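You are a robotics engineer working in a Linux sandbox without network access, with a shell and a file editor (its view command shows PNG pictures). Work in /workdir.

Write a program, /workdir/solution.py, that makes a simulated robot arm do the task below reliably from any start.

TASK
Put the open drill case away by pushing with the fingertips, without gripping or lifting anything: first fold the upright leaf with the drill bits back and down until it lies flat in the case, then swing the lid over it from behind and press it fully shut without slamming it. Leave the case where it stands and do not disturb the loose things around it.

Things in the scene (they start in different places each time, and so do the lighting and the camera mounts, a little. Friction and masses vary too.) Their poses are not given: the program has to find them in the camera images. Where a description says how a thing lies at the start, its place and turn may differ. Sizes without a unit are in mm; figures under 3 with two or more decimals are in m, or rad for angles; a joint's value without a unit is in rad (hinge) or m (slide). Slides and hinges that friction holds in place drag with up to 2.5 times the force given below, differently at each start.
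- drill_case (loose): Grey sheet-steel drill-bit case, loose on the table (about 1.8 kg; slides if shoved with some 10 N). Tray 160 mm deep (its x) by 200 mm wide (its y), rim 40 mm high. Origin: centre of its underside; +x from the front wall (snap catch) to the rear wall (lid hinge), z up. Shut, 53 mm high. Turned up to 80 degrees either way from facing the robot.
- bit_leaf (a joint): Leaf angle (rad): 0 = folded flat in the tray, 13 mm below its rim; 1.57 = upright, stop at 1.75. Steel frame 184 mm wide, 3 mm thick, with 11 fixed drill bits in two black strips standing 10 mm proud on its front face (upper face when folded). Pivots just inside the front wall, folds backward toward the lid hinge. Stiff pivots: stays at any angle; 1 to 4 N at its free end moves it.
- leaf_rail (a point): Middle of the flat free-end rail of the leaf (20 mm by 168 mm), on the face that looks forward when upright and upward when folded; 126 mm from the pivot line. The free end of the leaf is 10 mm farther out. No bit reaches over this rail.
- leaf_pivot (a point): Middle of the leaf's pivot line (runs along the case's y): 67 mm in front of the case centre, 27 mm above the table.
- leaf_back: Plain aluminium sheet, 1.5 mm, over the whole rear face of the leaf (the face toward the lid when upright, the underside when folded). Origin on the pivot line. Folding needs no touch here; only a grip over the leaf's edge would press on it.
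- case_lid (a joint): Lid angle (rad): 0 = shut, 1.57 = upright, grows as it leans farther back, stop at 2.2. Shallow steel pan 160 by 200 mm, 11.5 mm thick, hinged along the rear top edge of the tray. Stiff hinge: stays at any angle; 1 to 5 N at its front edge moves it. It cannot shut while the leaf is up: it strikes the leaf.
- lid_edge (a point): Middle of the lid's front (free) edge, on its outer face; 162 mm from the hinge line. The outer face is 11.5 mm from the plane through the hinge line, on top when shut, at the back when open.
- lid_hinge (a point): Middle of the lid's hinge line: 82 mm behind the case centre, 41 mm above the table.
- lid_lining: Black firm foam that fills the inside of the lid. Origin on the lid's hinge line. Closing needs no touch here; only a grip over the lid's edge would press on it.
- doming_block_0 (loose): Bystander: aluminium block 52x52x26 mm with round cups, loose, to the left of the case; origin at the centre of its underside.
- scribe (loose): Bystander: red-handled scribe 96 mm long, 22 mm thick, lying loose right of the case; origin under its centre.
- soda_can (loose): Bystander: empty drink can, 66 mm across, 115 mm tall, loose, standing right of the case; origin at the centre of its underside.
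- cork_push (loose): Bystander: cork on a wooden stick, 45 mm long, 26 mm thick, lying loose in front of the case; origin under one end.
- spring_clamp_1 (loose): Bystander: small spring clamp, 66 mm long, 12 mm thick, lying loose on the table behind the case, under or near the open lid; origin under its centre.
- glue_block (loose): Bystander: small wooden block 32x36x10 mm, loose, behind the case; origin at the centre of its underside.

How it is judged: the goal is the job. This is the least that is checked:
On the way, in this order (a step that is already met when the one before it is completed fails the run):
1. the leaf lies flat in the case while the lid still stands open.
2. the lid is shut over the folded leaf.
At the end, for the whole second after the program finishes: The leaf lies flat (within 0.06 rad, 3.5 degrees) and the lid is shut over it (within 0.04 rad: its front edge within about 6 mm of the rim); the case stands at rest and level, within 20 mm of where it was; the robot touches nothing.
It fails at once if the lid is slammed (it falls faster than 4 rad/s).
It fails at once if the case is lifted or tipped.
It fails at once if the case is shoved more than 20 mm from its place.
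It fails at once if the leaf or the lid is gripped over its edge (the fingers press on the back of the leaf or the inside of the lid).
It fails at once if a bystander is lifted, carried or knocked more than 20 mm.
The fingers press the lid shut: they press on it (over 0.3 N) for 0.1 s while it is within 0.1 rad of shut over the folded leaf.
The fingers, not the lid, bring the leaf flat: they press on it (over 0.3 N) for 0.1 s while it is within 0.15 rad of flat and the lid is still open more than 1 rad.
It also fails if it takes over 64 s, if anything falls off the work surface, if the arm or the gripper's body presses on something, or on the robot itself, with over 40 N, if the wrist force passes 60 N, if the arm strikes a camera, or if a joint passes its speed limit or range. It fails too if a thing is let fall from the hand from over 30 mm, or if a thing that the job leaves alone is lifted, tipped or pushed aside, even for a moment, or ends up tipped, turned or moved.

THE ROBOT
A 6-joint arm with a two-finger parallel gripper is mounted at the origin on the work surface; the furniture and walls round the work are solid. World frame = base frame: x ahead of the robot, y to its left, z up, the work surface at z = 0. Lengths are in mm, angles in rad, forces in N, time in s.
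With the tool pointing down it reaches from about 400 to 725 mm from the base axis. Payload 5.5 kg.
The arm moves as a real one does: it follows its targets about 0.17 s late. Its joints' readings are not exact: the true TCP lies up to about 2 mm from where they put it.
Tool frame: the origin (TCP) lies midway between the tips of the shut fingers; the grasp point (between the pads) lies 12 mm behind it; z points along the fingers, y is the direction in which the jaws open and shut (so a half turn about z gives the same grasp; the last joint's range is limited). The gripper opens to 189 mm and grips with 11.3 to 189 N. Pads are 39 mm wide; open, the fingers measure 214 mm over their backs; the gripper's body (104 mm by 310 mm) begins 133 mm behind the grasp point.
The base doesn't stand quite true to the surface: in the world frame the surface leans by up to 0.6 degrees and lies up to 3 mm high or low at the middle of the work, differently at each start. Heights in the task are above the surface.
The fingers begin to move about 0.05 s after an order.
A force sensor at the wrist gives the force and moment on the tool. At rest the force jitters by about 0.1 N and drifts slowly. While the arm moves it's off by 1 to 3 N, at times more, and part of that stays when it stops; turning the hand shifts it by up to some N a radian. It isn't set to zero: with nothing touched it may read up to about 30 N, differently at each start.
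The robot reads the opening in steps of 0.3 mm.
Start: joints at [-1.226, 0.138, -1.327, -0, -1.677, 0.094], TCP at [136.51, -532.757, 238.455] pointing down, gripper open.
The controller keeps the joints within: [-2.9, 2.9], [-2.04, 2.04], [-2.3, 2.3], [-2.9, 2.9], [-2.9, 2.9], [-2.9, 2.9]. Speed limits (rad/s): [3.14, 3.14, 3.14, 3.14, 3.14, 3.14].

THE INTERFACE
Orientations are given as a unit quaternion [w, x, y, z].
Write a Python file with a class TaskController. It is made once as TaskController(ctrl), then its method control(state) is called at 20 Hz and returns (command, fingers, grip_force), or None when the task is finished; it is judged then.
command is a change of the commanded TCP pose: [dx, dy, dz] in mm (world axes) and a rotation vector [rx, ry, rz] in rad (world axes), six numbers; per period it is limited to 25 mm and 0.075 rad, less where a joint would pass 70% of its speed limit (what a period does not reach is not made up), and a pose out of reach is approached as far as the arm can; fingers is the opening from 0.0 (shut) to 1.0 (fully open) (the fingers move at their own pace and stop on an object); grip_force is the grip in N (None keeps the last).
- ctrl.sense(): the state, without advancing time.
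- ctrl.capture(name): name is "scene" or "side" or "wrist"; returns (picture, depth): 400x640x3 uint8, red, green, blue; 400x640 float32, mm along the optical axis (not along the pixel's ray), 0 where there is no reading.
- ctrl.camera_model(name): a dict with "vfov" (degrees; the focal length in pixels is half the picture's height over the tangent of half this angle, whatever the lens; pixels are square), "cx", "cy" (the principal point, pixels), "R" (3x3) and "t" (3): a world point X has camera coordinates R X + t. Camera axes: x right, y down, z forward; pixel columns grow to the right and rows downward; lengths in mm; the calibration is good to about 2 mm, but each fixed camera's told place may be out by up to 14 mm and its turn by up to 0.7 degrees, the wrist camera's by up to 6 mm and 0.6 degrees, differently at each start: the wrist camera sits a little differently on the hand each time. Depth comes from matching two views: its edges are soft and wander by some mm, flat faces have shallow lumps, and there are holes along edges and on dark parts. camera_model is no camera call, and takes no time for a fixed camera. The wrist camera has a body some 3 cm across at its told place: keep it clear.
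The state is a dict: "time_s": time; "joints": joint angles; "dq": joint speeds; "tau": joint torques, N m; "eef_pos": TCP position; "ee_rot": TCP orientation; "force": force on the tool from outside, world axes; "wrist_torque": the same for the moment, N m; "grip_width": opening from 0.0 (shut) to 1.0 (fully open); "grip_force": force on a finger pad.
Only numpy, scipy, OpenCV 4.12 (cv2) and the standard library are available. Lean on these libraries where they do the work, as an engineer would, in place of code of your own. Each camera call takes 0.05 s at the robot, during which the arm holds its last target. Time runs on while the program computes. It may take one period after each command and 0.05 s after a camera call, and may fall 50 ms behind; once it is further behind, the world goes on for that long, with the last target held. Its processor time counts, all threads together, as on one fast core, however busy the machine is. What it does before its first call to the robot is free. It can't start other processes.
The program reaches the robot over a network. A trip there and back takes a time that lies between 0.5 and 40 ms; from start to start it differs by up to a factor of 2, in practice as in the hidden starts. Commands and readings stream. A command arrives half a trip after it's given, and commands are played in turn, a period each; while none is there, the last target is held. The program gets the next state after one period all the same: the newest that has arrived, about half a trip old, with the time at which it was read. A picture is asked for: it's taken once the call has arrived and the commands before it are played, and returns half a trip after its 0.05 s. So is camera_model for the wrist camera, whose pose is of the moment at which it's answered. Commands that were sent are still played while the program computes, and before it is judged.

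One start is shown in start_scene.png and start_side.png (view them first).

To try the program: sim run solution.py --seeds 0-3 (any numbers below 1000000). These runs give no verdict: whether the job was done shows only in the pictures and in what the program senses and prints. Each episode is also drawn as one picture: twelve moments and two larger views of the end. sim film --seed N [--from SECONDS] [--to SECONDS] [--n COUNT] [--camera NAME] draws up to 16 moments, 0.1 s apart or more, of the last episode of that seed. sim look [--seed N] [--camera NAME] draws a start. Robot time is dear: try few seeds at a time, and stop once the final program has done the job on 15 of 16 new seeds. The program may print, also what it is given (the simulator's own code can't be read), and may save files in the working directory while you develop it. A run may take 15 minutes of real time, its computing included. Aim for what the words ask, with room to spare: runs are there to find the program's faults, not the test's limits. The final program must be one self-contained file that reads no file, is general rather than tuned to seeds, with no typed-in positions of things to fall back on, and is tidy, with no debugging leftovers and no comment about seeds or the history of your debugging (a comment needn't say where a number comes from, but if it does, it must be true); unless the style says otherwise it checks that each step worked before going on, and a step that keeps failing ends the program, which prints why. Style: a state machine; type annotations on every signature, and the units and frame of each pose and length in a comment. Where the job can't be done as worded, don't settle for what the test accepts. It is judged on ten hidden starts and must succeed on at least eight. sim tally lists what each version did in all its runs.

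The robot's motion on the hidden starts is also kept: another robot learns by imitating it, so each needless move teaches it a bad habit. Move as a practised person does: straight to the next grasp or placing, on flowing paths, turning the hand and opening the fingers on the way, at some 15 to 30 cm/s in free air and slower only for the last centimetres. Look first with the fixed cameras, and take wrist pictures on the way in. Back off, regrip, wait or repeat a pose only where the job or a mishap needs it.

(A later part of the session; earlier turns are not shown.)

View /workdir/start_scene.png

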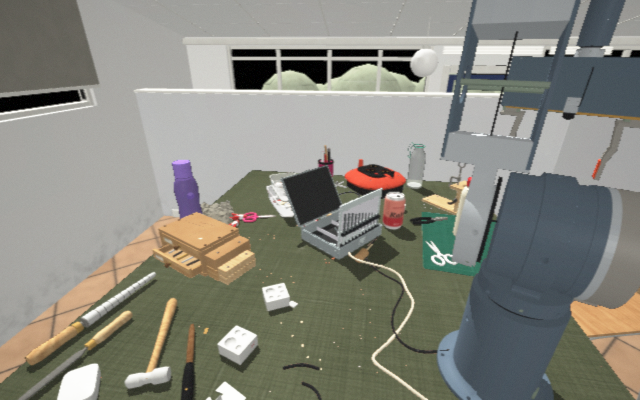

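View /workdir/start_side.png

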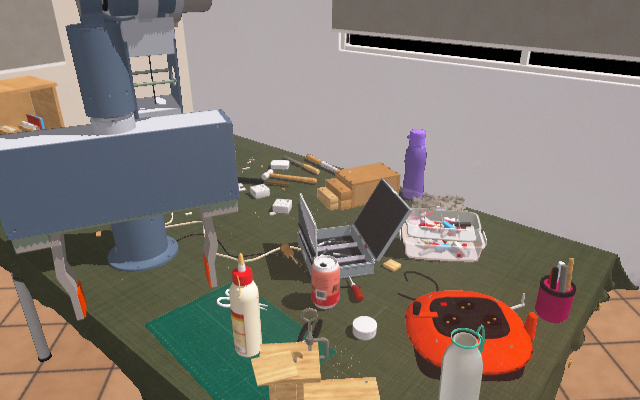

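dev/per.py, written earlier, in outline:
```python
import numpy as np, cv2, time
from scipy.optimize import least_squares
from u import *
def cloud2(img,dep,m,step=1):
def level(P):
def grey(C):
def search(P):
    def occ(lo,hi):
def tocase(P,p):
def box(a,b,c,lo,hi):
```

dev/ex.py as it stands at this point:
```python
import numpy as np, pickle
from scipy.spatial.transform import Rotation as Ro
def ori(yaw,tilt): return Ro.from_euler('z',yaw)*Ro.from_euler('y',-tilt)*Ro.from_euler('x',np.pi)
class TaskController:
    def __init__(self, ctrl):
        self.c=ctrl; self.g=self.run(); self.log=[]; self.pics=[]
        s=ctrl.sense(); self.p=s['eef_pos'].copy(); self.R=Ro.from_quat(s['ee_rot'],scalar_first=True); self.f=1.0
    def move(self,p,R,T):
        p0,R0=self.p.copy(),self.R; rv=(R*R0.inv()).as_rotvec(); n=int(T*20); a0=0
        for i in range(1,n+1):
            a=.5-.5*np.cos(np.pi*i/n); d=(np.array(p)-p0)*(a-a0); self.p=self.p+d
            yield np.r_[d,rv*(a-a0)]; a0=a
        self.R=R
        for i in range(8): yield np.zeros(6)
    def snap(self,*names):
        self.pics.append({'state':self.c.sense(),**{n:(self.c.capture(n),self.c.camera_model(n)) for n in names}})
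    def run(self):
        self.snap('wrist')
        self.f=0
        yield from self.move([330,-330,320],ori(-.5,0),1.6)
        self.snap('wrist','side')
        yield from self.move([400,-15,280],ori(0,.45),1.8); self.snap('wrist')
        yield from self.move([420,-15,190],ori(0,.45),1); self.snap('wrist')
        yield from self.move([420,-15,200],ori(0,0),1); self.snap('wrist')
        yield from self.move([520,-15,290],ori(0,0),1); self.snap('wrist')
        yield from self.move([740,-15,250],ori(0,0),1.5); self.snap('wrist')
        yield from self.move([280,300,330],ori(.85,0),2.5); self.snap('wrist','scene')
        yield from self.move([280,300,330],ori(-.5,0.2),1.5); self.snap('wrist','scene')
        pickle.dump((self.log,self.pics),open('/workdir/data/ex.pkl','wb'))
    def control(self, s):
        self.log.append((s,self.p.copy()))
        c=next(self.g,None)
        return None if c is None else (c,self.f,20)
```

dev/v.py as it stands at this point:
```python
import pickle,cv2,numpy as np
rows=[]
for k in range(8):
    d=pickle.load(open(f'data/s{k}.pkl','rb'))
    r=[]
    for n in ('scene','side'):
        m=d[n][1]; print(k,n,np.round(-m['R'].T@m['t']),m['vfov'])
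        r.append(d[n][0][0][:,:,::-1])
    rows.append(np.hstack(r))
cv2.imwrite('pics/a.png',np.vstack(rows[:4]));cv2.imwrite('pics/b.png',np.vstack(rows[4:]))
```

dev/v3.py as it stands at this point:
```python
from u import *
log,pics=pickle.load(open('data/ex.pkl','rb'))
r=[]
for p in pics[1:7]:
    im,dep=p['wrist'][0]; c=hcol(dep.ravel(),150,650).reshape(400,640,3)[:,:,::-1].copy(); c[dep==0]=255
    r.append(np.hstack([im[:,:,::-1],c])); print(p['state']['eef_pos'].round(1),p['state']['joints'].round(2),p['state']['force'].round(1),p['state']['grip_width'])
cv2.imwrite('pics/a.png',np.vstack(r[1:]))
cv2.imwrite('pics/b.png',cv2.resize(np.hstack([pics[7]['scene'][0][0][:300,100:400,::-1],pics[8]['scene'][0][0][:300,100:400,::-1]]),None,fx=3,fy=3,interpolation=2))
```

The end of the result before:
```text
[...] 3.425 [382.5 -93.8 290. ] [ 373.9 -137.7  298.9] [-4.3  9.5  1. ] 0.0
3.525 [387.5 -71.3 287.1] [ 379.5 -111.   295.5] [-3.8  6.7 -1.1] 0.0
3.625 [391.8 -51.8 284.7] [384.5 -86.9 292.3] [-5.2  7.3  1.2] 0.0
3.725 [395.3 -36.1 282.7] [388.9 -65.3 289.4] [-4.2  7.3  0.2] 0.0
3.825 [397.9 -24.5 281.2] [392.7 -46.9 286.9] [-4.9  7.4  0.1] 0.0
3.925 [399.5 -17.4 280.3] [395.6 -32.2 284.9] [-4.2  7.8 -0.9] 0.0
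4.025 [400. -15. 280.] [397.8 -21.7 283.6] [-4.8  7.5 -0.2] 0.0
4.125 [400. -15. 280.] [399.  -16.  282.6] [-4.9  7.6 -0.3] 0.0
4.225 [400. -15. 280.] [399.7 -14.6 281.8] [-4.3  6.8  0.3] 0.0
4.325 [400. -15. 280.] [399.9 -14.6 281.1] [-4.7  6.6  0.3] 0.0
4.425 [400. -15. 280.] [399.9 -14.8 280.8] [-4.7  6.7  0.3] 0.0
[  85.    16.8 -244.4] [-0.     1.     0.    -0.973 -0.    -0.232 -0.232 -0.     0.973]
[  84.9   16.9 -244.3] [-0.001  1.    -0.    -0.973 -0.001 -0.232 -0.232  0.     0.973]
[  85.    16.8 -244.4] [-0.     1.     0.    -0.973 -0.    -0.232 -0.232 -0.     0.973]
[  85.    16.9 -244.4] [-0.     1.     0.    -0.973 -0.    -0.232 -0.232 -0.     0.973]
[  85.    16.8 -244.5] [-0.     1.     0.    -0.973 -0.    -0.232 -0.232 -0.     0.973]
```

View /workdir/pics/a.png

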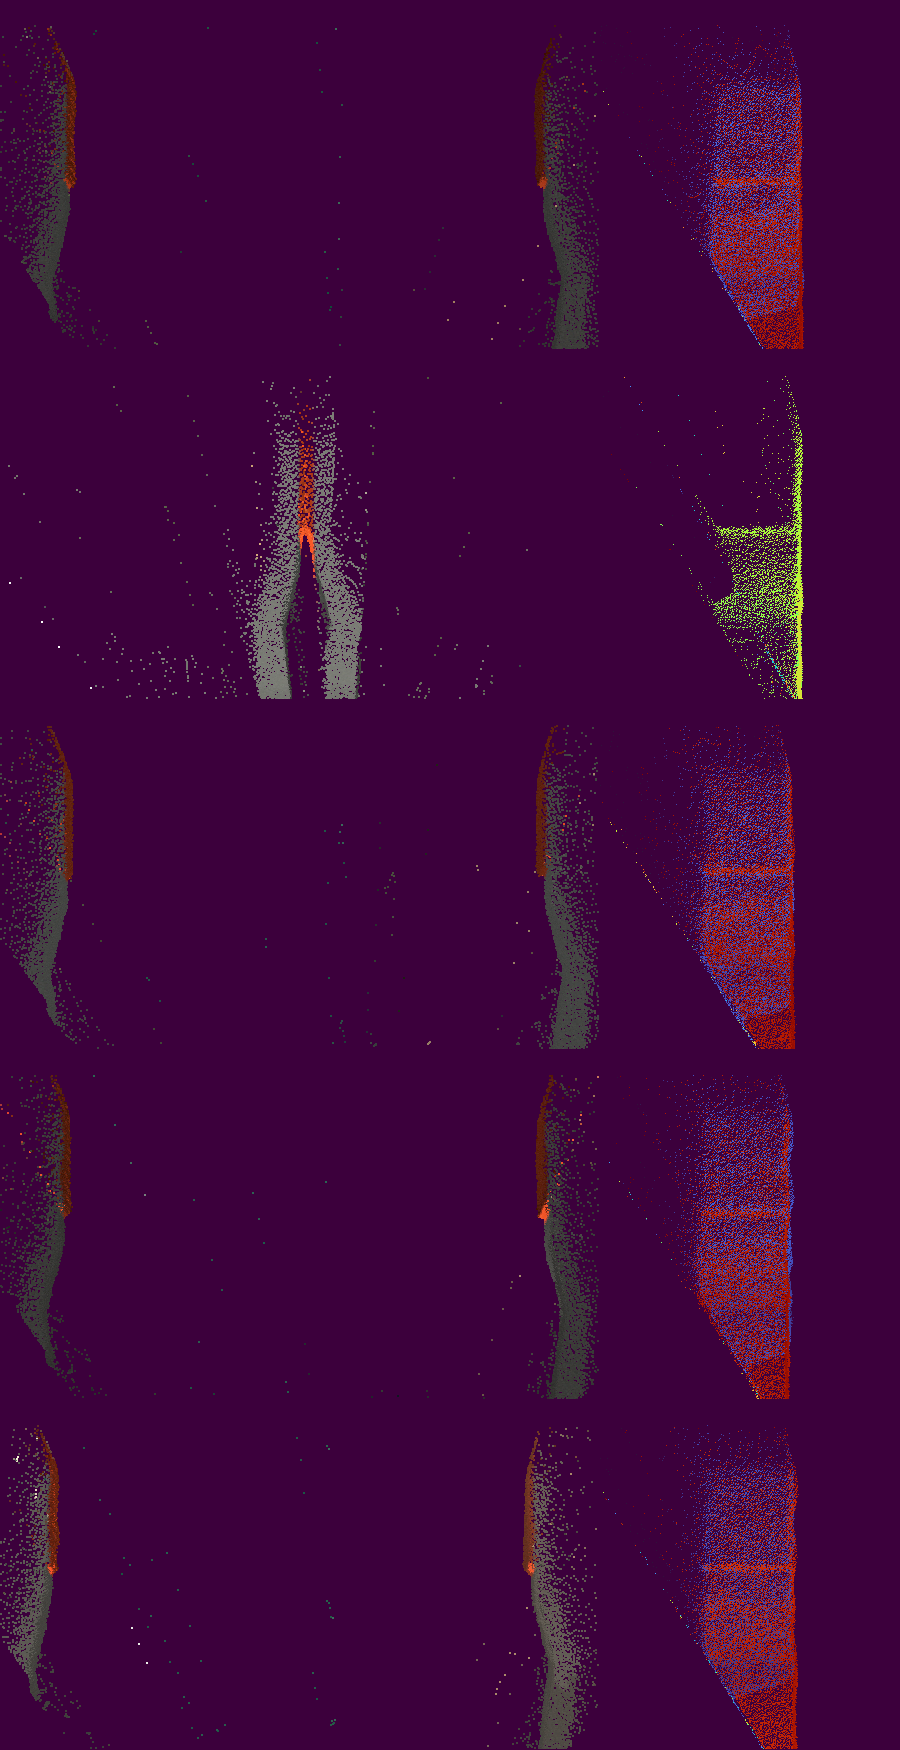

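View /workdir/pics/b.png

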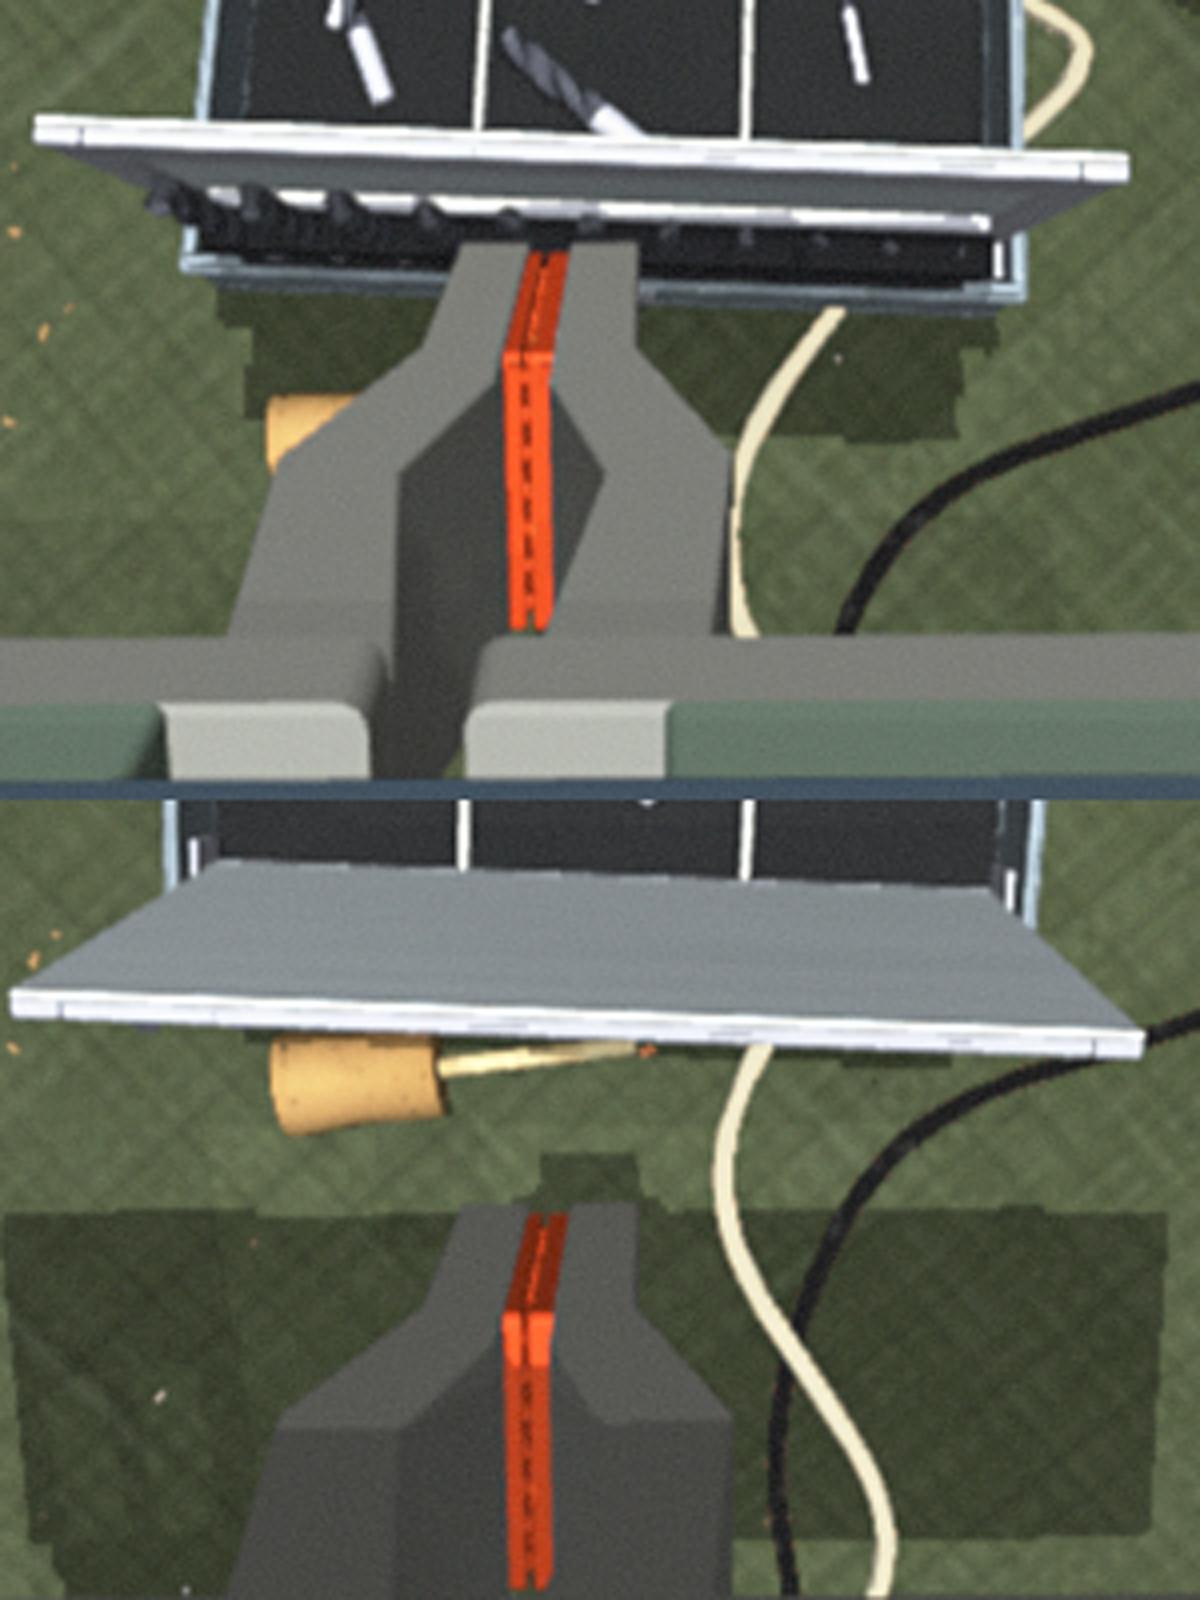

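```bash
cd /workdir; cat > dev/ex2.py <<'E'
exec(open('/workdir/dev/ex.py').read())
def run(self):
    self.f=0; out=[]
    def snap():
        a=self.c.sense(); im=self.c.capture('wrist'); b=self.c.sense(); out.append((a,im,b)); self.log.append((b,self.p.copy()))
    m=self.c.camera_model('wrist'); s0=self.c.sense()
    yield from self.move([430,0,400],ori(-.6,.17),2.8)
    snap()
    for z in (260,400,260):
        for i,c in enumerate(self.move([430,0,z],ori(-.6,.17),1.1)):
            yield c
            if i==12: snap()
        snap()
    k=len([f for f in os.listdir('/workdir/data') if f.startswith('t')])
    pickle.dump((self.log,out,m,s0),open(f'/workdir/data/t{k}.pkl','wb'))
import os
TaskController.run=run
E
sim run dev/ex2.py --seeds 4-5
cat > dev/t.py <<'E'
from per import *
from scipy.spatial.transform import Rotation as Ro
for k in (0,1):
  log,out,m,s0=pickle.load(open(f'data/t{k}.pkl','rb'))
  T=np.array([s['time_s'] for s,_ in log]);Z=np.array([s['eef_pos'][2] for s,_ in log])
  R0=Ro.from_quat(s0['ee_rot'],scalar_first=True).as_matrix()
  for a,im,b in out:
    P,C=cloud2(*im,m,2); X=(P-s0['eef_pos'])@R0; W=Ro.from_quat(b['ee_rot'],scalar_first=True).apply(X)+b['eef_pos']
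    c=level(W); i=np.searchsorted(T,b['time_s'])
    print(round(a['time_s'],3),round(b['time_s'],3),a['eef_pos'][2].round(1),b['eef_pos'][2].round(1),'table',(c@[480,0,1]).round(2),c[:2].round(4),T[i-2:i+4].round(3),Z[i-2:i+4].round(1))
E
python3 dev/t.py
```

```text
seed 4: ran (9.47 s)
  peaks (forces smoothed over 0.04 s; joint_speed as a share of its limit): {'wrist_N': 2.87, 'joint_speed': 0.33}
seed 5: ran (9.57 s)
  peaks (forces smoothed over 0.04 s; joint_speed as a share of its limit): {'wrist_N': 2.94, 'joint_speed': 0.33}
seed 4 drawn, picture: /workdir/pics/film_11_4.png
seed 5 drawn, picture: /workdir/pics/film_11_5.png
2 run
3.217 3.292 400.2 400.3 table 2.33 [0.0006 0.0024] [3.167 3.217 3.292 3.342 3.392 3.442] [400.1 400.2 400.3 400.3 400.3 400.3]
3.942 4.025 348.6 332.9 table -9.08 [0.0013 0.0014] [3.892 3.942 4.025 4.075 4.125 4.175] [357.7 348.6 332.9 324.9 319.2 313.6]
4.875 4.95 260.9 260.7 table 1.41 [0.0018 0.0021] [4.825 4.875 4.95  5.    5.05  5.1  ] [261.  260.9 260.7 260.6 260.6 260.6]
5.6 5.675 313.3 327.5 table 11.4 [0.0015 0.0024] [5.55  5.6   5.675 5.725 5.775 5.825] [304.1 313.3 327.5 336.  342.  347.8]
6.525 6.6 400.0 400.1 table 2.38 [0.0005 0.0024] [6.475 6.525 6.6   6.65  6.7   6.75 ] [399.8 400.  400.1 400.2 400.2 400.2]
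7.25 7.325 348.6 334.4 table -7.52 [0.0011 0.0015] [7.2   7.25  7.325 7.375 7.425 7.475] [357.7 348.6 334.4 326.  319.9 314.1]
8.175 8.258 260.9 260.7 table 1.38 [0.0021 0.0022] [8.125 8.175 8.258] [261.1 260.9 260.7]
3.208 3.275 400.2 400.3 table 2.87 [-0.0073 -0.0053] [3.158 3.208 3.275 3.325 3.375 3.425] [400.1 400.2 400.3 400.3 400.4 400.4]
3.925 3.992 347.1 334.5 table -6.91 [-0.0072 -0.006 ] [3.875 3.925 3.992 4.042 4.092 4.142] [356.2 347.1 334.5 326.  319.7 313.5]
4.842 4.908 260.9 260.8 table 2.11 [-0.0062 -0.0053] [4.792 4.842 4.908 4.958 5.008 5.058] [261.1 260.9 260.8 260.7 260.7 260.6]
5.558 5.625 314.8 327.5 table 12.0 [-0.0067 -0.0052] [5.508 5.558 5.625 5.675 5.725 5.775] [305.6 314.8 327.5 336.  342.3 348.5]
6.475 6.542 400.0 400.1 table 2.88 [-0.0074 -0.0055] [6.425 6.475 6.542 6.592 6.642 6.692] [399.8 400.  400.1 400.2 400.2 400.2]
7.192 7.25 347.1 336.0 table -5.38 [-0.0071 -0.0059] [7.142 7.192 7.25  7.3   7.35  7.4  ] [356.2 347.1 336.  327.2 320.5 313.9]
8.1 8.167 260.9 260.8 table 2.07 [-0.0059 -0.0054] [8.05  8.1   8.167] [261.1 260.9 260.8]
```

```bash
cd /workdir; cat > solution.py <<'E'
"""Put the drill case away: fold the bit leaf flat, then swing the lid shut, pushing with shut fingers.

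Lengths are in mm, angles in rad, forces in N, times in s.  Frames:
  world: the robot's base frame.
  case:  origin at the centre of the underside, x toward the lid hinge, y along the hinges, z up.
  tool:  origin at the TCP, z along the fingers, y across the jaws.
A hand pose is [x, y, z, yaw, tilt]: the TCP, the heading of the tool's x axis, and how far the
fingers are swung from straight down toward that heading.
"""
from __future__ import annotations

from dataclasses import dataclass, replace
from enum import Enum, auto
from typing import Any, Callable, Generator, Iterator

import cv2
import numpy as np
from scipy.interpolate import BPoly
from scipy.ndimage import gaussian_filter1d
from scipy.optimize import least_squares
from scipy.spatial.transform import Rotation

Array = np.ndarray
State = dict[str, Any]

# The case (case frame, mm).  Hinge lines are given as (x, z).
TRAY_HALF_DEPTH, TRAY_HALF_WIDTH, RIM_HEIGHT = 80.0, 100.0, 40.0
LEAF_PIVOT = np.array([-67.0, 27.0])
LEAF_LENGTH, LEAF_HALF_WIDTH = 136.0, 92.0
RAIL_RADIUS = 126.0                  # from the pivot line to the middle of the rail
RAIL_FACE, LEAF_BACK = 1.5, -3.0     # off the leaf's mid-plane, positive on the side of the bits
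LID_HINGE = np.array([82.0, 41.0])
LID_LENGTH, LID_THICKNESS = 162.0, 11.5
LEAF_STOP, LID_STOP = 1.75, 2.2      # rad

# The hand (tool frame, mm).
TIP_HALF_WIDTH = 19.5                # along x
PAD_TOP = -48.5                      # z of the pads' upper end
CAMERA_TIME = 0.05                   # s from a picture's exposure to the end of the call

# Motion.
PERIOD = 0.05                        # s
TRAVEL_SPEED, PUSH_SPEED = 290.0, 130.0      # mm/s
TOUCH_SPEED, PRESS_SPEED = 50.0, 12.0        # mm/s
ACCELERATION = 700.0                 # mm/s^2
TURN_LEVER = 230.0                   # mm of path that a turn of 1 rad counts as
TRAVEL_HEIGHT = 270.0                # TCP above the table, clear of the lid and the bottles, mm
UPRIGHT_REACH = 715.0                # TCP radius (world, mm) beyond which the hand must tilt outward
WRIST_TO_TIP = 477.0                 # mm
LEAF_TILT = 0.17                     # hand tilt at the upright leaf, rad
LEAF_PUSH_Y = -30.0                  # case frame, mm: over the short bits, which the tip then clears
LID_PUSH_RADIUS = 146.0              # from the hinge line, mm

# Forces, N.
JAM_FORCE = 22.0
SEAT_FORCE = 6.0                     # rise over the hinge's drag that shows a part is on its stop
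GRIP_FORCE = 20.0

FLAT_LIMIT, SHUT_LIMIT = 0.045, 0.03   # rad, as measured by the wrist camera
MAX_TRIES = 3


class StepFailed(Exception):
    """A step went wrong in a way that trying again would not mend."""


# ---------------------------------------------------------------------------- geometry

def leaf_axes(angle: float) -> tuple[Array, Array]:
    """Case-frame (x, z) unit vectors: pivot to free end, and out of the face with the bits."""
    return np.array([np.cos(angle), np.sin(angle)]), np.array([-np.sin(angle), np.cos(angle)])


def lid_axes(angle: float) -> tuple[Array, Array]:
    """Case-frame (x, z) unit vectors: hinge to free edge, and out of the outer face."""
    return np.array([-np.cos(angle), np.sin(angle)]), np.array([np.sin(angle), np.cos(angle)])


def hand_rotation(pose: Array) -> Rotation:
    """Tool-to-world rotation of a hand pose."""
    return Rotation.from_euler("ZYX", [pose[3], -pose[4], np.pi])


@dataclass(frozen=True)
class Case:
    x: float        # origin, world, mm
    y: float
    z: float
    yaw: float      # heading of the case's x axis, world, rad
    leaf: float     # joint angles, rad
    lid: float

    def rotation(self) -> Array:
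        """Case-to-world rotation matrix."""
        c, s = np.cos(self.yaw), np.sin(self.yaw)
        return np.array([[c, -s, 0.0], [s, c, 0.0], [0.0, 0.0, 1.0]])

    def to_case(self, points: Array) -> Array:
        """World points (mm) in the case frame."""
        return (points - [self.x, self.y, self.z]) @ self.rotation()

    def hand_pose(self, xz: Array, y: float, tilt: float = 0.0) -> Array:
        """World hand pose, square to the case, with the TCP at case-frame (x, z) and y, mm."""
        tcp = self.rotation() @ [xz[0], y, xz[1]] + [self.x, self.y, self.z]
        return np.array([*tcp, self.yaw, tilt])

    def faces(self) -> tuple[Array, Array, Array]:
        """The flat faces in the case frame: centres (mm), axes (rows: two in the face, then the
        outward normal) and half sizes along those axes (mm)."""
        centres, axes, halves = [], [], []

        def across(start: Array, along: Array, normal: Array, length: float, half_width: float) -> None:
            middle = start + along * length / 2
            centres.append([middle[0], 0.0, middle[1]])
            axes.append([[along[0], 0, along[1]], [0, 1, 0], [normal[0], 0, normal[1]]])
            halves.append([length / 2, half_width, 0.0])

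        out, front = leaf_axes(self.leaf)
        across(LEAF_PIVOT + 60 * out + RAIL_FACE * front, out, front, LEAF_LENGTH - 60, LEAF_HALF_WIDTH)
        across(LEAF_PIVOT + 7 * front, out, front, 60, LEAF_HALF_WIDTH)     # strips and shanks
        across(LEAF_PIVOT + LEAF_BACK * front, out, -front, LEAF_LENGTH, LEAF_HALF_WIDTH)
        across(LEAF_PIVOT + LEAF_LENGTH * out + LEAF_BACK * front, front, out,
               RAIL_FACE - LEAF_BACK, LEAF_HALF_WIDTH)
        out, outer = lid_axes(self.lid)
        across(LID_HINGE, out, -outer, LID_LENGTH, TRAY_HALF_WIDTH)
        across(LID_HINGE + LID_THICKNESS * outer, out, outer, LID_LENGTH, TRAY_HALF_WIDTH)
        across(LID_HINGE + LID_LENGTH * out, outer, out, LID_THICKNESS, TRAY_HALF_WIDTH)
        for side in (-1.0, 1.0):
            for facing in (-1.0, 1.0):
                across(np.array([side * TRAY_HALF_DEPTH + min(side * facing, 0) * side * 2, 0.0]),
                       np.array([0.0, 1.0]), np.array([facing, 0.0]), RIM_HEIGHT, TRAY_HALF_WIDTH)
                centres.append([0.0, side * TRAY_HALF_WIDTH + min(side * facing, 0) * side * 2, RIM_HEIGHT / 2])
                axes.append([[1, 0, 0], [0, 0, 1], [0, facing, 0]])
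                halves.append([TRAY_HALF_DEPTH, RIM_HEIGHT / 2, 0.0])
        return np.array(centres), np.array(axes, float), np.array(halves)

    def distances(self, points: Array, eye: Array) -> Array:
        """Signed distance (mm) from world points to the nearest face turned to a camera at `eye`."""
        centres, axes, halves = self.faces()
        seen = np.einsum("fi,fi->f", self.to_case(eye) - centres, axes[:, 2]) > -15.0
        centres, axes, halves = centres[seen], axes[seen], halves[seen]
        local = (self.to_case(points) @ axes.reshape(-1, 3).T).reshape(len(points), -1, 3)
        local -= np.einsum("fij,fj->fi", axes, centres)
        excess = np.maximum(np.abs(local) - halves, 0.0)
        squared = np.einsum("nfi,nfi->nf", excess, excess)
        rows, nearest = np.arange(len(points)), squared.argmin(axis=1)
        return np.copysign(np.sqrt(squared[rows, nearest]), local[rows, nearest, 2])


def leaf_push_pose(case: Case, angle: float, gap: float = 0.0) -> Array:
    """Hand pose that holds the tip's rear edge `gap` mm off the rail of a leaf at `angle`."""
    out, front = leaf_axes(angle)
    tilt = LEAF_TILT * np.clip((angle - 0.2) / 1.2, 0.0, 1.0)
    radius = RAIL_RADIUS + np.interp(angle, [0.0, 0.9], [4.0, 0.0])
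    edge = LEAF_PIVOT + radius * out + (RAIL_FACE + gap) * front
    return case.hand_pose(edge - TIP_HALF_WIDTH * np.array([np.cos(tilt), np.sin(tilt)]), LEAF_PUSH_Y, tilt)


def lid_push_pose(case: Case, angle: float, gap: float = 0.0) -> Array:
    """Hand pose that holds the fingers `gap` mm off the outside of a lid at `angle`.

    A lid that leans back meets the fingers' front side with its edge; past upright, the tip's
    front edge bears on its outer face."""
    farthest = case.hand_pose(LID_HINGE + [135.0, 0.0], 0.0)
    tilt = max(np.hypot(*farthest[:2]) - UPRIGHT_REACH, 0.0) / WRIST_TO_TIP
    tilt *= np.clip(angle - 0.3, 0.0, 1.0)
    out, outer = lid_axes(angle)
    side, up = np.array([np.cos(tilt), np.sin(tilt)]), np.array([-np.sin(tilt), np.cos(tilt)])
    overlap = LID_LENGTH - LID_PUSH_RADIUS
    if angle > np.pi / 2 - tilt:
        edge = LID_HINGE + LID_LENGTH * out + LID_THICKNESS * outer - overlap * up + gap * side
    else:
        edge = LID_HINGE + LID_PUSH_RADIUS * out + (LID_THICKNESS + gap) * outer
    return case.hand_pose(edge + TIP_HALF_WIDTH * side, 0.0, tilt)


# ---------------------------------------------------------------------------- perception

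@dataclass(frozen=True)
class View:
    points: Array   # world, mm, levelled so that the table lies at z = `table`
    eye: Array      # camera position, world, mm
    table: float    # world z, mm


def back_project(picture: Array, depth: Array, model: dict[str, Any], step: int) -> tuple[Array, Array]:
    """Camera-frame points (mm) of every `step`-th pixel away from depth edges, and their colours."""
    kernel = np.ones((3, 3), np.uint8)
    nearest = cv2.erode(depth, kernel)
    good = (nearest > 0) & (cv2.dilate(depth, kernel) - nearest < 0.04 * depth)
    v, u = (step * index for index in np.nonzero(good[::step, ::step]))
    z = depth[v, u].astype(float)
    focal = depth.shape[0] / 2 / np.tan(np.radians(model["vfov"]) / 2)
    points = np.column_stack([(u - model["cx"]) * z / focal, (v - model["cy"]) * z / focal, z])
    return points, picture[v, u].astype(np.int16)


def is_grey(colours: Array) -> Array:
    red, green, blue = colours.T
    brightest = np.maximum(np.maximum(red, green), blue)
    return brightest - np.minimum(np.minimum(red, green), blue) < 12 + 0.2 * brightest


def table_plane(points: Array) -> Array:
    """(a, b, c) of the table z = a x + b y + c, from world points (mm)."""
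    low = points[np.abs(points[:, 2]) < 35.0]
    if len(low) < 200:
        raise StepFailed("the table is not in view")
    low = low[::len(low) // 2000 + 1]
    terms = np.column_stack([low[:, :2], np.ones(len(low))])
    plane = np.array([0.0, 0.0, np.median(low[:, 2])])
    for tolerance in (10.0, 5.0, 2.5, 2.5):
        on = np.abs(low[:, 2] - terms @ plane) < tolerance
        plane = np.linalg.lstsq(terms[on], low[on, 2], rcond=None)[0]
    return plane


def fixed_view(picture: Array, depth: Array, model: dict[str, Any]) -> View:
    """The grey points within the arm's reach, with the table put at z = 0."""
    points, colours = back_project(picture, depth, model, 2)
    points = (points - model["t"]) @ model["R"]
    radius = np.hypot(points[:, 0], points[:, 1])
    near = (radius > 200.0) & (radius < 850.0) & (points[:, 0] > 0.0)
    points, colours = points[near], colours[near]
    plane = table_plane(points)
    points[:, 2] -= points[:, :2] @ plane[:2] + plane[2]
    return View(points[is_grey(colours)], -model["R"].T @ model["t"], 0.0)


def search_case(points: Array) -> Case:
    """Rough pose: where two slices through the world points (mm) best show the leaf and the lid."""
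    cell, span = 15.0, 900.0
    count = int(span / cell)

    def occupied(low: float, high: float) -> Array:
        x, y, _ = points[(points[:, 2] > low) & (points[:, 2] < high)].T
        hits = np.histogram2d(y, x, [2 * count, count], [[-span, span], [0.0, span]])[0]
        return (hits >= 2).astype(np.float32)

    def bar(x: Array, y: Array, at: float, spread: float, half_width: float) -> Array:
        return (np.exp(-0.5 * ((x - at) / spread) ** 2) * (np.abs(y) < half_width)).astype(np.float32)

    lower, upper = occupied(60.0, 110.0), occupied(125.0, 165.0)
    grid_x, grid_y = np.meshgrid(*[cell * np.arange(-13, 14)] * 2)
    best_score, best = -1.0, None
    for yaw in np.radians(np.arange(-105, 106, 10)):
        x = grid_x * np.cos(yaw) + grid_y * np.sin(yaw)
        y = grid_y * np.cos(yaw) - grid_x * np.sin(yaw)
        score = sum(cv2.filter2D(layer, -1, bar(x, y, leaf_x, spread, LEAF_HALF_WIDTH)
                                 + bar(x, y, lid_x, spread, TRAY_HALF_WIDTH), borderType=cv2.BORDER_CONSTANT)
                    for layer, leaf_x, lid_x, spread in ((lower, -65.0, 106.0, 14.0), (upper, -58.0, 135.0, 20.0)))
        _, peak, _, (column, row) = cv2.minMaxLoc(score)
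        if peak > best_score:
            best_score = peak
            best = Case((column + 0.5) * cell, (row + 0.5) * cell - span, 0.0, yaw, 1.5, 2.0)
    return best


def fit_case(views: list[View], guess: Case, spread: Array, scale: float, view_shift: float = 0.0) -> tuple[Case, float]:
    """Fit the case's faces to the views; returns the case and the share of points that lie on it.

    `spread` is the uncertainty of the guess's x, y (mm), yaw, leaf and lid (rad); points much
    farther than `scale` mm from a face count little; each view may be off by about `view_shift` mm."""
    guess = replace(guess, z=float(np.mean([view.table for view in views])))
    samples = []
    for view in views:
        x, y, z = guess.to_case(view.points).T
        near = view.points[(x > -125) & (x < 205) & (np.abs(y) < 125) & (z > 22) & (z < 215)]
        near = near[::len(near) // 600 + 1]
        if len(near) >= 30:
            near = near[np.abs(guess.distances(near, view.eye)) < 6 * scale]
        if len(near) >= 30:
            samples.append((near, view.eye))
    if not samples:
        return guess, 0.0
    start = np.array([guess.x, guess.y, guess.yaw, guess.leaf, guess.lid])

    def moved(steps: Array) -> Case:
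        x, y, yaw, leaf, lid = start + steps[:5] * spread
        return Case(x, y, guess.z, yaw, leaf, lid)

    def distances(steps: Array) -> Array:
        case = moved(steps)
        shifts = steps[5:].reshape(-1, 2) * view_shift if view_shift else np.zeros((len(samples), 2))
        return np.concatenate([case.distances(points + [*shift, 0.0], eye)
                               for (points, eye), shift in zip(samples, shifts)])

    def residuals(steps: Array) -> Array:
        ratio = distances(steps) / scale
        return np.concatenate([0.5 * np.copysign(np.sqrt(np.log1p(ratio ** 2)), ratio), steps])

    steps = np.zeros(5 + (2 * len(samples) if view_shift else 0))
    steps = least_squares(residuals, steps, method="lm", ftol=2e-3, max_nfev=100).x
    return moved(steps), float(np.mean(np.abs(distances(steps)) < 6.0))


def mount_error(points: Array, colours: Array) -> Array | None:
    """How far (tool frame, mm) the wrist camera sees the shut fingers from where they are."""
    x, y, z = points.T
    red, green, blue = colours.T
    fingers = (np.abs(x) < 32) & (np.abs(y) < 30) & (z > -100) & (z < -25)
    pads = fingers & (red > 1.8 * green) & (red > 2.2 * blue)
    sides = fingers & ~pads & (x > 8) & (z < -60)
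    if pads.sum() < 15 or sides.sum() < 50:
        return None
    side_x = np.median(x[sides])
    pad_tops = pads & (x < side_x - 6) & (x > side_x - 25)
    if pad_tops.sum() < 8:
        return None
    return np.array([side_x - TIP_HALF_WIDTH, np.median(y[pads]), np.median(z[pad_tops]) - PAD_TOP])


# ---------------------------------------------------------------------------- paths

def curve(*controls: Array) -> Array:
    """Hand poses along the Bezier curve with these control poses."""
    return BPoly(np.array(controls)[:, None, :], [0.0, 1.0])(np.linspace(0.0, 1.0, 80))


def timed(path: Array, limits: Array, start_speed: float, end_speed: float) -> Array:
    """Hand poses one period apart along a path, with its corners rounded, within the speed
    `limits` (mm/s, one for each pose of the path) and the acceleration limit."""
    weights = np.array([1.0, 1.0, 1.0, TURN_LEVER, TURN_LEVER])
    along = np.concatenate([[0.0], np.cumsum(np.linalg.norm(np.diff(path, axis=0) * weights, axis=1))])
    if along[-1] < 0.5:
        return path[-1:]
    stations = np.linspace(0.0, along[-1], int(along[-1]) + 3)
    step = stations[1]
    poses = np.column_stack([np.interp(stations, along, column) for column in path.T])
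    padded = np.pad(poses, ((16, 16), (0, 0)), mode="reflect", reflect_type="odd")
    poses = gaussian_filter1d(padded, 3.0, axis=0)[16:-16]
    bend = np.linalg.norm(np.gradient(np.gradient(poses[:, :3], step, axis=0), step, axis=0), axis=1)
    squared = np.minimum(np.interp(stations, along, limits) ** 2, ACCELERATION / np.maximum(bend, 1e-6))
    squared[0], squared[-1] = start_speed ** 2, min(squared[-1], end_speed ** 2)
    ramp = 2 * ACCELERATION * stations
    squared = np.minimum.accumulate(squared - ramp) + ramp
    squared = np.minimum.accumulate((squared + ramp)[::-1])[::-1] - ramp
    speed = np.sqrt(np.maximum(squared, 1.0))
    times = np.concatenate([[0.0], np.cumsum(2 * step / (speed[1:] + speed[:-1]))])
    ticks = np.linspace(0.0, times[-1], max(round(times[-1] / PERIOD), 1) + 1)[1:]
    return np.column_stack([np.interp(ticks, times, column) for column in poses.T])


def join(*legs: tuple[Array, Array | float]) -> tuple[Array, Array]:
    """One path and its speed limits (mm/s) from legs of (hand poses, speed limits)."""
    return (np.vstack([poses for poses, _ in legs]),
            np.concatenate([np.broadcast_to(limit, len(poses)) for poses, limit in legs]))


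def raised(pose: Array, height: float) -> Array:
    """The hand pose `height` mm higher."""
    return pose + [0.0, 0.0, height, 0.0, 0.0]


# ---------------------------------------------------------------------------- the task

class Phase(Enum):
    FIND_CASE = auto()
    APPROACH = auto()
    FOLD_LEAF = auto()
    CHECK_LEAF = auto()
    SHUT_LID = auto()
    CHECK_LID = auto()
    DONE = auto()


Motion = Generator[Array, None, Any]    # yields one command per period
Step = Generator[Array, None, Phase]    # a Motion that returns the next phase


class TaskController:
    def __init__(self, ctrl: Any) -> None:
        self.ctrl = ctrl
        self.state: State = ctrl.sense()
        rotation = Rotation.from_quat(self.state["ee_rot"], scalar_first=True)
        yaw, pitch, _ = rotation.as_euler("ZYX")
        self.target = np.array([*self.state["eef_pos"], yaw, -pitch])    # commanded hand pose, world
        self.velocity = np.zeros(5)                                      # of the target, per s
        self.free_force = np.array(self.state["force"])                  # reading with nothing touched, world
        self.wrist = ctrl.camera_model("wrist")
        self.camera_axes = self.wrist["R"] @ rotation.as_matrix()        # rows: camera axes, tool frame
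        self.camera_place = rotation.inv().apply(                        # tool frame, mm
            -self.wrist["R"].T @ self.wrist["t"] - self.state["eef_pos"])
        self.case: Case | None = None
        self.tries = {Phase.FOLD_LEAF: 0, Phase.SHUT_LID: 0}
        self.commands = self.run()

    def control(self, state: State) -> tuple[Array, float, float] | None:
        self.state = state
        command = next(self.commands, None)
        return None if command is None else (command, 0.0, GRIP_FORCE)

    def run(self) -> Iterator[Array]:
        steps: dict[Phase, Callable[[], Step]] = {
            Phase.FIND_CASE: self.find_case, Phase.APPROACH: self.approach,
            Phase.FOLD_LEAF: self.fold_leaf, Phase.CHECK_LEAF: self.check_leaf,
            Phase.SHUT_LID: self.shut_lid, Phase.CHECK_LID: self.check_lid}
        phase = Phase.FIND_CASE
        try:
            while phase is not Phase.DONE:
                if phase in self.tries:
                    if self.tries[phase] == MAX_TRIES:
                        raise StepFailed(f"no success in {MAX_TRIES} tries")
                    self.tries[phase] += 1
                phase = yield from steps[phase]()
            print("The case is shut over the folded leaf.")
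        except StepFailed as reason:
            print(f"Stopped in {phase.name}: {reason}")

    # ------------------------------------------------------------------------ steps

    def find_case(self) -> Step:
        """Locate the case with the two fixed cameras."""
        for _ in range(MAX_TRIES):
            views = [fixed_view(*self.ctrl.capture(name), self.ctrl.camera_model(name)) for name in ("scene", "side")]
            case = search_case(np.vstack([view.points for view in views]))
            for scale in (8.0, 3.0):
                case, share = fit_case(views, case, np.array([20.0, 20.0, 0.2, 0.3, 0.2]), scale, view_shift=8.0)
            if share > 0.6 and case.lid > 1.5:
                self.case = case
                return Phase.APPROACH
            yield self.command(self.target)
        raise StepFailed("the fixed cameras show no open case")

    def approach(self) -> Step:
        """Travel to above the leaf's front and measure the case with the wrist camera."""
        ready = leaf_push_pose(self.case, self.case.leaf, gap=25.0)
        above = raised(ready, TRAVEL_HEIGHT - ready[2])
        start = self.target
        lead_in = raised(above + 0.15 * (start - above) * [1, 1, 0, 0, 0], 25.0)
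        path = curve(start, raised(start + 0.2 * (above - start), 50.0), lead_in, raised(above, -15.0))
        yield from self.follow(path, TRAVEL_SPEED, end_speed=110.0)
        view = self.wrist_view(calibrate=True)
        for scale in (5.0, 2.0):
            yield self.command(self.target + self.velocity * [0.6, 0.6, 1, 0, 0] * PERIOD)
            self.case, share = fit_case([view], self.case, np.array([10.0, 10.0, 0.02, 0.02, 0.02]), scale)
        if share < 0.6:
            raise StepFailed("the wrist camera does not see the case where the fixed cameras do")
        return Phase.FOLD_LEAF

    def fold_leaf(self) -> Step:
        """Come down before the rail, push it round its arc and press it onto its stop."""
        case = self.case
        angles = np.linspace(case.leaf + 0.09, 0.04, 100)
        arc = np.array([leaf_push_pose(case, angle) for angle in angles])
        limits = np.interp(angles, [0.04, 0.25, case.leaf - 0.2, case.leaf - 0.05],
                           [2 * PRESS_SPEED, PUSH_SPEED, PUSH_SPEED, TOUCH_SPEED])
        lead_in = curve(self.target, self.ahead(), leaf_push_pose(case, angles[0], gap=25.0), arc[0])
        yield from self.push(*join((lead_in, TRAVEL_SPEED), (arc, limits)))
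        return Phase.CHECK_LEAF

    def check_leaf(self) -> Step:
        """Rise out of the tray, seeing on the way that the leaf lies flat and how the lid stands."""
        out, _ = lid_axes(self.case.lid)
        clear = self.case.hand_pose(LID_HINGE + 110.0 * out - [70.0, 0.0], LEAF_PUSH_Y / 2)
        yield from self.follow(curve(self.target, raised(self.target, 50.0), clear), TRAVEL_SPEED, end_speed=170.0)
        view = self.wrist_view()
        yield self.command(self.target + self.velocity * PERIOD)
        self.case, share = fit_case([view], replace(self.case, leaf=0.0), np.array([2.0, 3.0, 0.005, 0.2, 0.05]), 3.0)
        if share < 0.6:
            raise StepFailed("the case is no longer where it was")
        return Phase.SHUT_LID if self.case.leaf < FLAT_LIMIT else Phase.FOLD_LEAF

    def shut_lid(self) -> Step:
        """Go over the lid's edge, push it round its arc from behind and press it shut."""
        case = self.case
        angles = np.linspace(case.lid, 0.04, 120)
        arc = np.array([lid_push_pose(case, angle) for angle in angles])
        limits = np.interp(angles, [0.04, 0.25, case.lid - 0.2, case.lid - 0.05],
                           [2 * PRESS_SPEED, PUSH_SPEED, PUSH_SPEED, TOUCH_SPEED])
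        behind = lid_push_pose(case, case.lid, gap=16.0)
        if case.lid > 1.0:
            out, _ = lid_axes(case.lid)
            over = case.hand_pose(LID_HINGE + LID_LENGTH * out + [0.0, 28.0], 0.0, behind[4])
            back = case.hand_pose(np.array([1.0, 0.0]), 0.0) - case.hand_pose(np.zeros(2), 0.0)
            lead_in = np.vstack([curve(self.target, self.ahead(), over - 55.0 * back, over),
                                 curve(over, over + 45.0 * back, raised(behind, 35.0), raised(behind, 12.0)),
                                 curve(raised(behind, 12.0), behind, lid_push_pose(case, case.lid, gap=5.0))])
        else:
            lead_in = curve(self.target, behind, lid_push_pose(case, case.lid, gap=5.0))
        yield from self.push(*join((lead_in, TRAVEL_SPEED), (arc, limits)))
        return Phase.CHECK_LID

    def check_lid(self) -> Step:
        """Lift the hand away and see that the lid is shut."""
        yield from self.follow(curve(self.target, raised(self.target, 90.0)), TRAVEL_SPEED)
        view = self.wrist_view()
        self.case, share = fit_case([view], replace(self.case, lid=0.0), np.array([2.0, 3.0, 0.005, 1e-4, 0.2]), 3.0)
        if share < 0.6:
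            raise StepFailed("the case is no longer where it was")
        return Phase.DONE if self.case.lid < SHUT_LIMIT else Phase.SHUT_LID

    # ------------------------------------------------------------------------ moving and sensing

    def command(self, pose: Array) -> Array:
        """The command that takes the target to a hand pose (world) in one period."""
        turn = (hand_rotation(pose) * hand_rotation(self.target).inv()).as_rotvec()
        change, self.target = pose - self.target, pose
        self.velocity = change / PERIOD
        return np.concatenate([change[:3], turn])

    def ahead(self) -> Array:
        """The hand pose (world) that the present motion leads to, for a smooth start of a curve."""
        return self.target + 0.2 * self.velocity

    def contact_force(self) -> Array:
        """Force on the fingers, world, N."""
        return self.state["force"] - self.free_force

    def follow(self, path: Array, limits: Array | float, end_speed: float = 0.0) -> Motion:
        """Move along hand poses (world) within speed limits (mm/s); back off and give up if blocked."""
        speed = float(np.linalg.norm(self.velocity[:3]))
        poses = timed(path, np.broadcast_to(limits, len(path)), speed, end_speed)
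        for index, pose in enumerate(poses):
            force = np.linalg.norm(self.contact_force())
            if force > JAM_FORCE:
                for earlier in poses[max(index - 12, 0):index][::-1]:
                    yield self.command(earlier)
                raise StepFailed(f"the hand is blocked ({force:.0f} N)")
            yield self.command(pose)

    def push(self, path: Array, limits: Array) -> Motion:
        """Follow a path that ends just above a stop, then press down until the stop is felt."""
        yield from self.follow(path, limits, end_speed=PRESS_SPEED)
        drag = max(self.contact_force()[2], 0.0)
        floor = self.target[2] - 18.0
        while self.contact_force()[2] < drag + SEAT_FORCE and self.target[2] > floor:
            yield self.command(raised(self.target, -PRESS_SPEED * PERIOD))
        for _ in range(3):
            yield self.command(self.target)

    def wrist_view(self, calibrate: bool = False) -> View:
        """A wrist picture, which may be taken on the move; `calibrate` first corrects the camera's
        place on the hand from the shut fingers in that picture."""
        before = self.ctrl.sense()
        picture, depth = self.ctrl.capture("wrist")
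        after = self.ctrl.sense()
        late = np.clip(CAMERA_TIME / max(after["time_s"] - before["time_s"], 1e-3), 0.0, 1.0)
        tcp = late * before["eef_pos"] + (1 - late) * after["eef_pos"]
        rotation = Rotation.from_quat([before["ee_rot"], after["ee_rot"]], scalar_first=True).mean([late, 1 - late])
        points, colours = back_project(picture, depth, self.wrist, 2)
        points = points @ self.camera_axes + self.camera_place
        if calibrate:
            error = mount_error(points, colours)
            if error is None:
                raise StepFailed("the wrist camera does not see the shut fingers")
            points -= error
            self.camera_place = self.camera_place - error
        x, y, z = points.T
        hand = (np.abs(x) < 60) & (z < 15) & ((np.abs(y) < 35) | (z < -110))
        points, colours = rotation.apply(points[~hand]) + tcp, colours[~hand]
        x, y, _ = self.case.to_case(points).T
        plane = table_plane(points[(np.abs(x) > 95) | (np.abs(y) > 115)])
        centre = np.array([self.case.x, self.case.y])
        points[:, 2] -= (points[:, :2] - centre) @ plane[:2]
        return View(points[is_grey(colours)], rotation.apply(self.camera_place) + tcp, centre @ plane[:2] + plane[2])
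E
cat > dev/wrap.py <<'E'
import sys,pickle,time,os,types
import numpy as np
S=types.ModuleType('sol'); sys.modules['sol']=S
exec(compile(open('/workdir/solution.py').read(),'solution.py','exec'),S.__dict__)
REC={'log':[],'caps':[],'fits':[],'mount':[]}
_fit=S.fit_case
def fit(views,guess,*a,**k):
    t=time.process_time(); r=_fit(views,guess,*a,**k); dt=time.process_time()-t
    REC['fits'].append(([(v.points.astype('f4'),v.eye,v.table) for v in views],vars(guess),vars(r[0]),r[1]))
    print('fit',np.round(list(vars(r[0]).values()),3).tolist(),round(r[1],2),f'{dt*1e3:.0f}ms'); return r
S.fit_case=fit
_m=S.mount_error
def me(*a):
    r=_m(*a); print('mount',r); REC['mount'].append(r); return r
S.mount_error=me
class Spy:
    def __init__(s,c): s.c=c
    def sense(s): return s.c.sense()
    def camera_model(s,n):
        m=s.c.camera_model(n); REC[n]=m; return m
    def capture(s,n):
        a=s.c.sense(); r=s.c.capture(n); REC['caps'].append((n,r,a,s.c.sense())); return r
class TaskController(S.TaskController):
    def __init__(s,c): super().__init__(Spy(c))
    def control(s,st):
        r=super().control(st); g=s.commands.gi_yieldfrom
        REC['log'].append((st,s.target.copy(),g.__name__ if g else ''))
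        if r is None:
            k=len([f for f in os.listdir('/workdir/data') if f.startswith('r')]); print('rec',k,s.tries)
            pickle.dump(REC,open(f'/workdir/data/r{k}.pkl','wb'))
        return r
E
cat > dev/off.py <<'E'
import sys; sys.path.insert(0,'.')
from solution import *
import pickle,time
for k in range(8):
    d=pickle.load(open(f'data/s{k}.pkl','rb')); t=time.process_time()
    views=[fixed_view(*d[n][0],d[n][1]) for n in ('scene','side')]; t1=time.process_time()
    case=search_case(np.vstack([v.points for v in views])); t2=time.process_time()
    for scale in (8.0, 3.0):
        case, share = fit_case(views, case, np.array([20.0, 20.0, 0.2, 0.3, 0.2]), scale, view_shift=8.0)
    print(k,np.round(list(vars(case).values()),3).tolist(),share,np.diff([t,t1,t2,time.process_time()]).round(3))
log,pics=pickle.load(open('data/ex.pkl','rb'))
for p in pics[1:]:
    s=p['state'];R=Rotation.from_quat(s['ee_rot'],scalar_first=True).as_matrix(); m=p['wrist'][1]
    P,C=back_project(*p['wrist'][0],m,2); print(mount_error(((P-m['t'])@m['R']-s['eef_pos'])@R,C))
E
OMP_NUM_THREADS=1 python3 dev/off.py
```

```text
0 [493.403, -65.233, 0.0, -1.467, 1.617, 2.121] 0.943289224952741 [0.012 0.028 0.039]
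1 [507.466, -34.879, 0.0, -0.805, 1.539, 2.06] 0.9621145374449339 [0.009 0.028 0.033]
2 [485.509, -53.907, 0.0, 1.167, 1.349, 2.002] 0.8870481927710844 [0.008 0.027 0.032]
3 [534.787, -14.787, 0.0, 0.621, 1.373, 1.964] 0.9227513227513228 [0.009 0.028 0.042]
4 [474.099, 15.741, 0.0, -0.852, 1.535, 1.965] 0.9317073170731708 [0.007 0.028 0.029]
5 [460.541, 35.757, 0.0, -0.76, 1.371, 1.953] 0.9413965087281796 [0.009 0.028 0.039]
6 [545.352, -15.361, 0.0, -0.041, 1.653, 1.94] 0.9357894736842105 [0.008 0.028 0.041]
7 [514.218, -12.874, 0.0, -1.248, 1.425, 2.113] 0.9582504970178927 [0.008 0.028 0.04 ]
[ 0.2960107   1.44009893 -4.57384517]
[ 0.16242334  1.50478623 -4.47995754]
[ 0.23882344  1.7506047  -4.57738301]
[ 0.44338648  1.70720589 -5.25289444]
[ 0.39751887  1.71240393 -4.21345222]
[ 0.23075279  1.71521936 -4.62530664]
[ 0.21794256  1.72301575 -4.53449324]
[ 0.57266093  1.28855976 -5.02176876]
```

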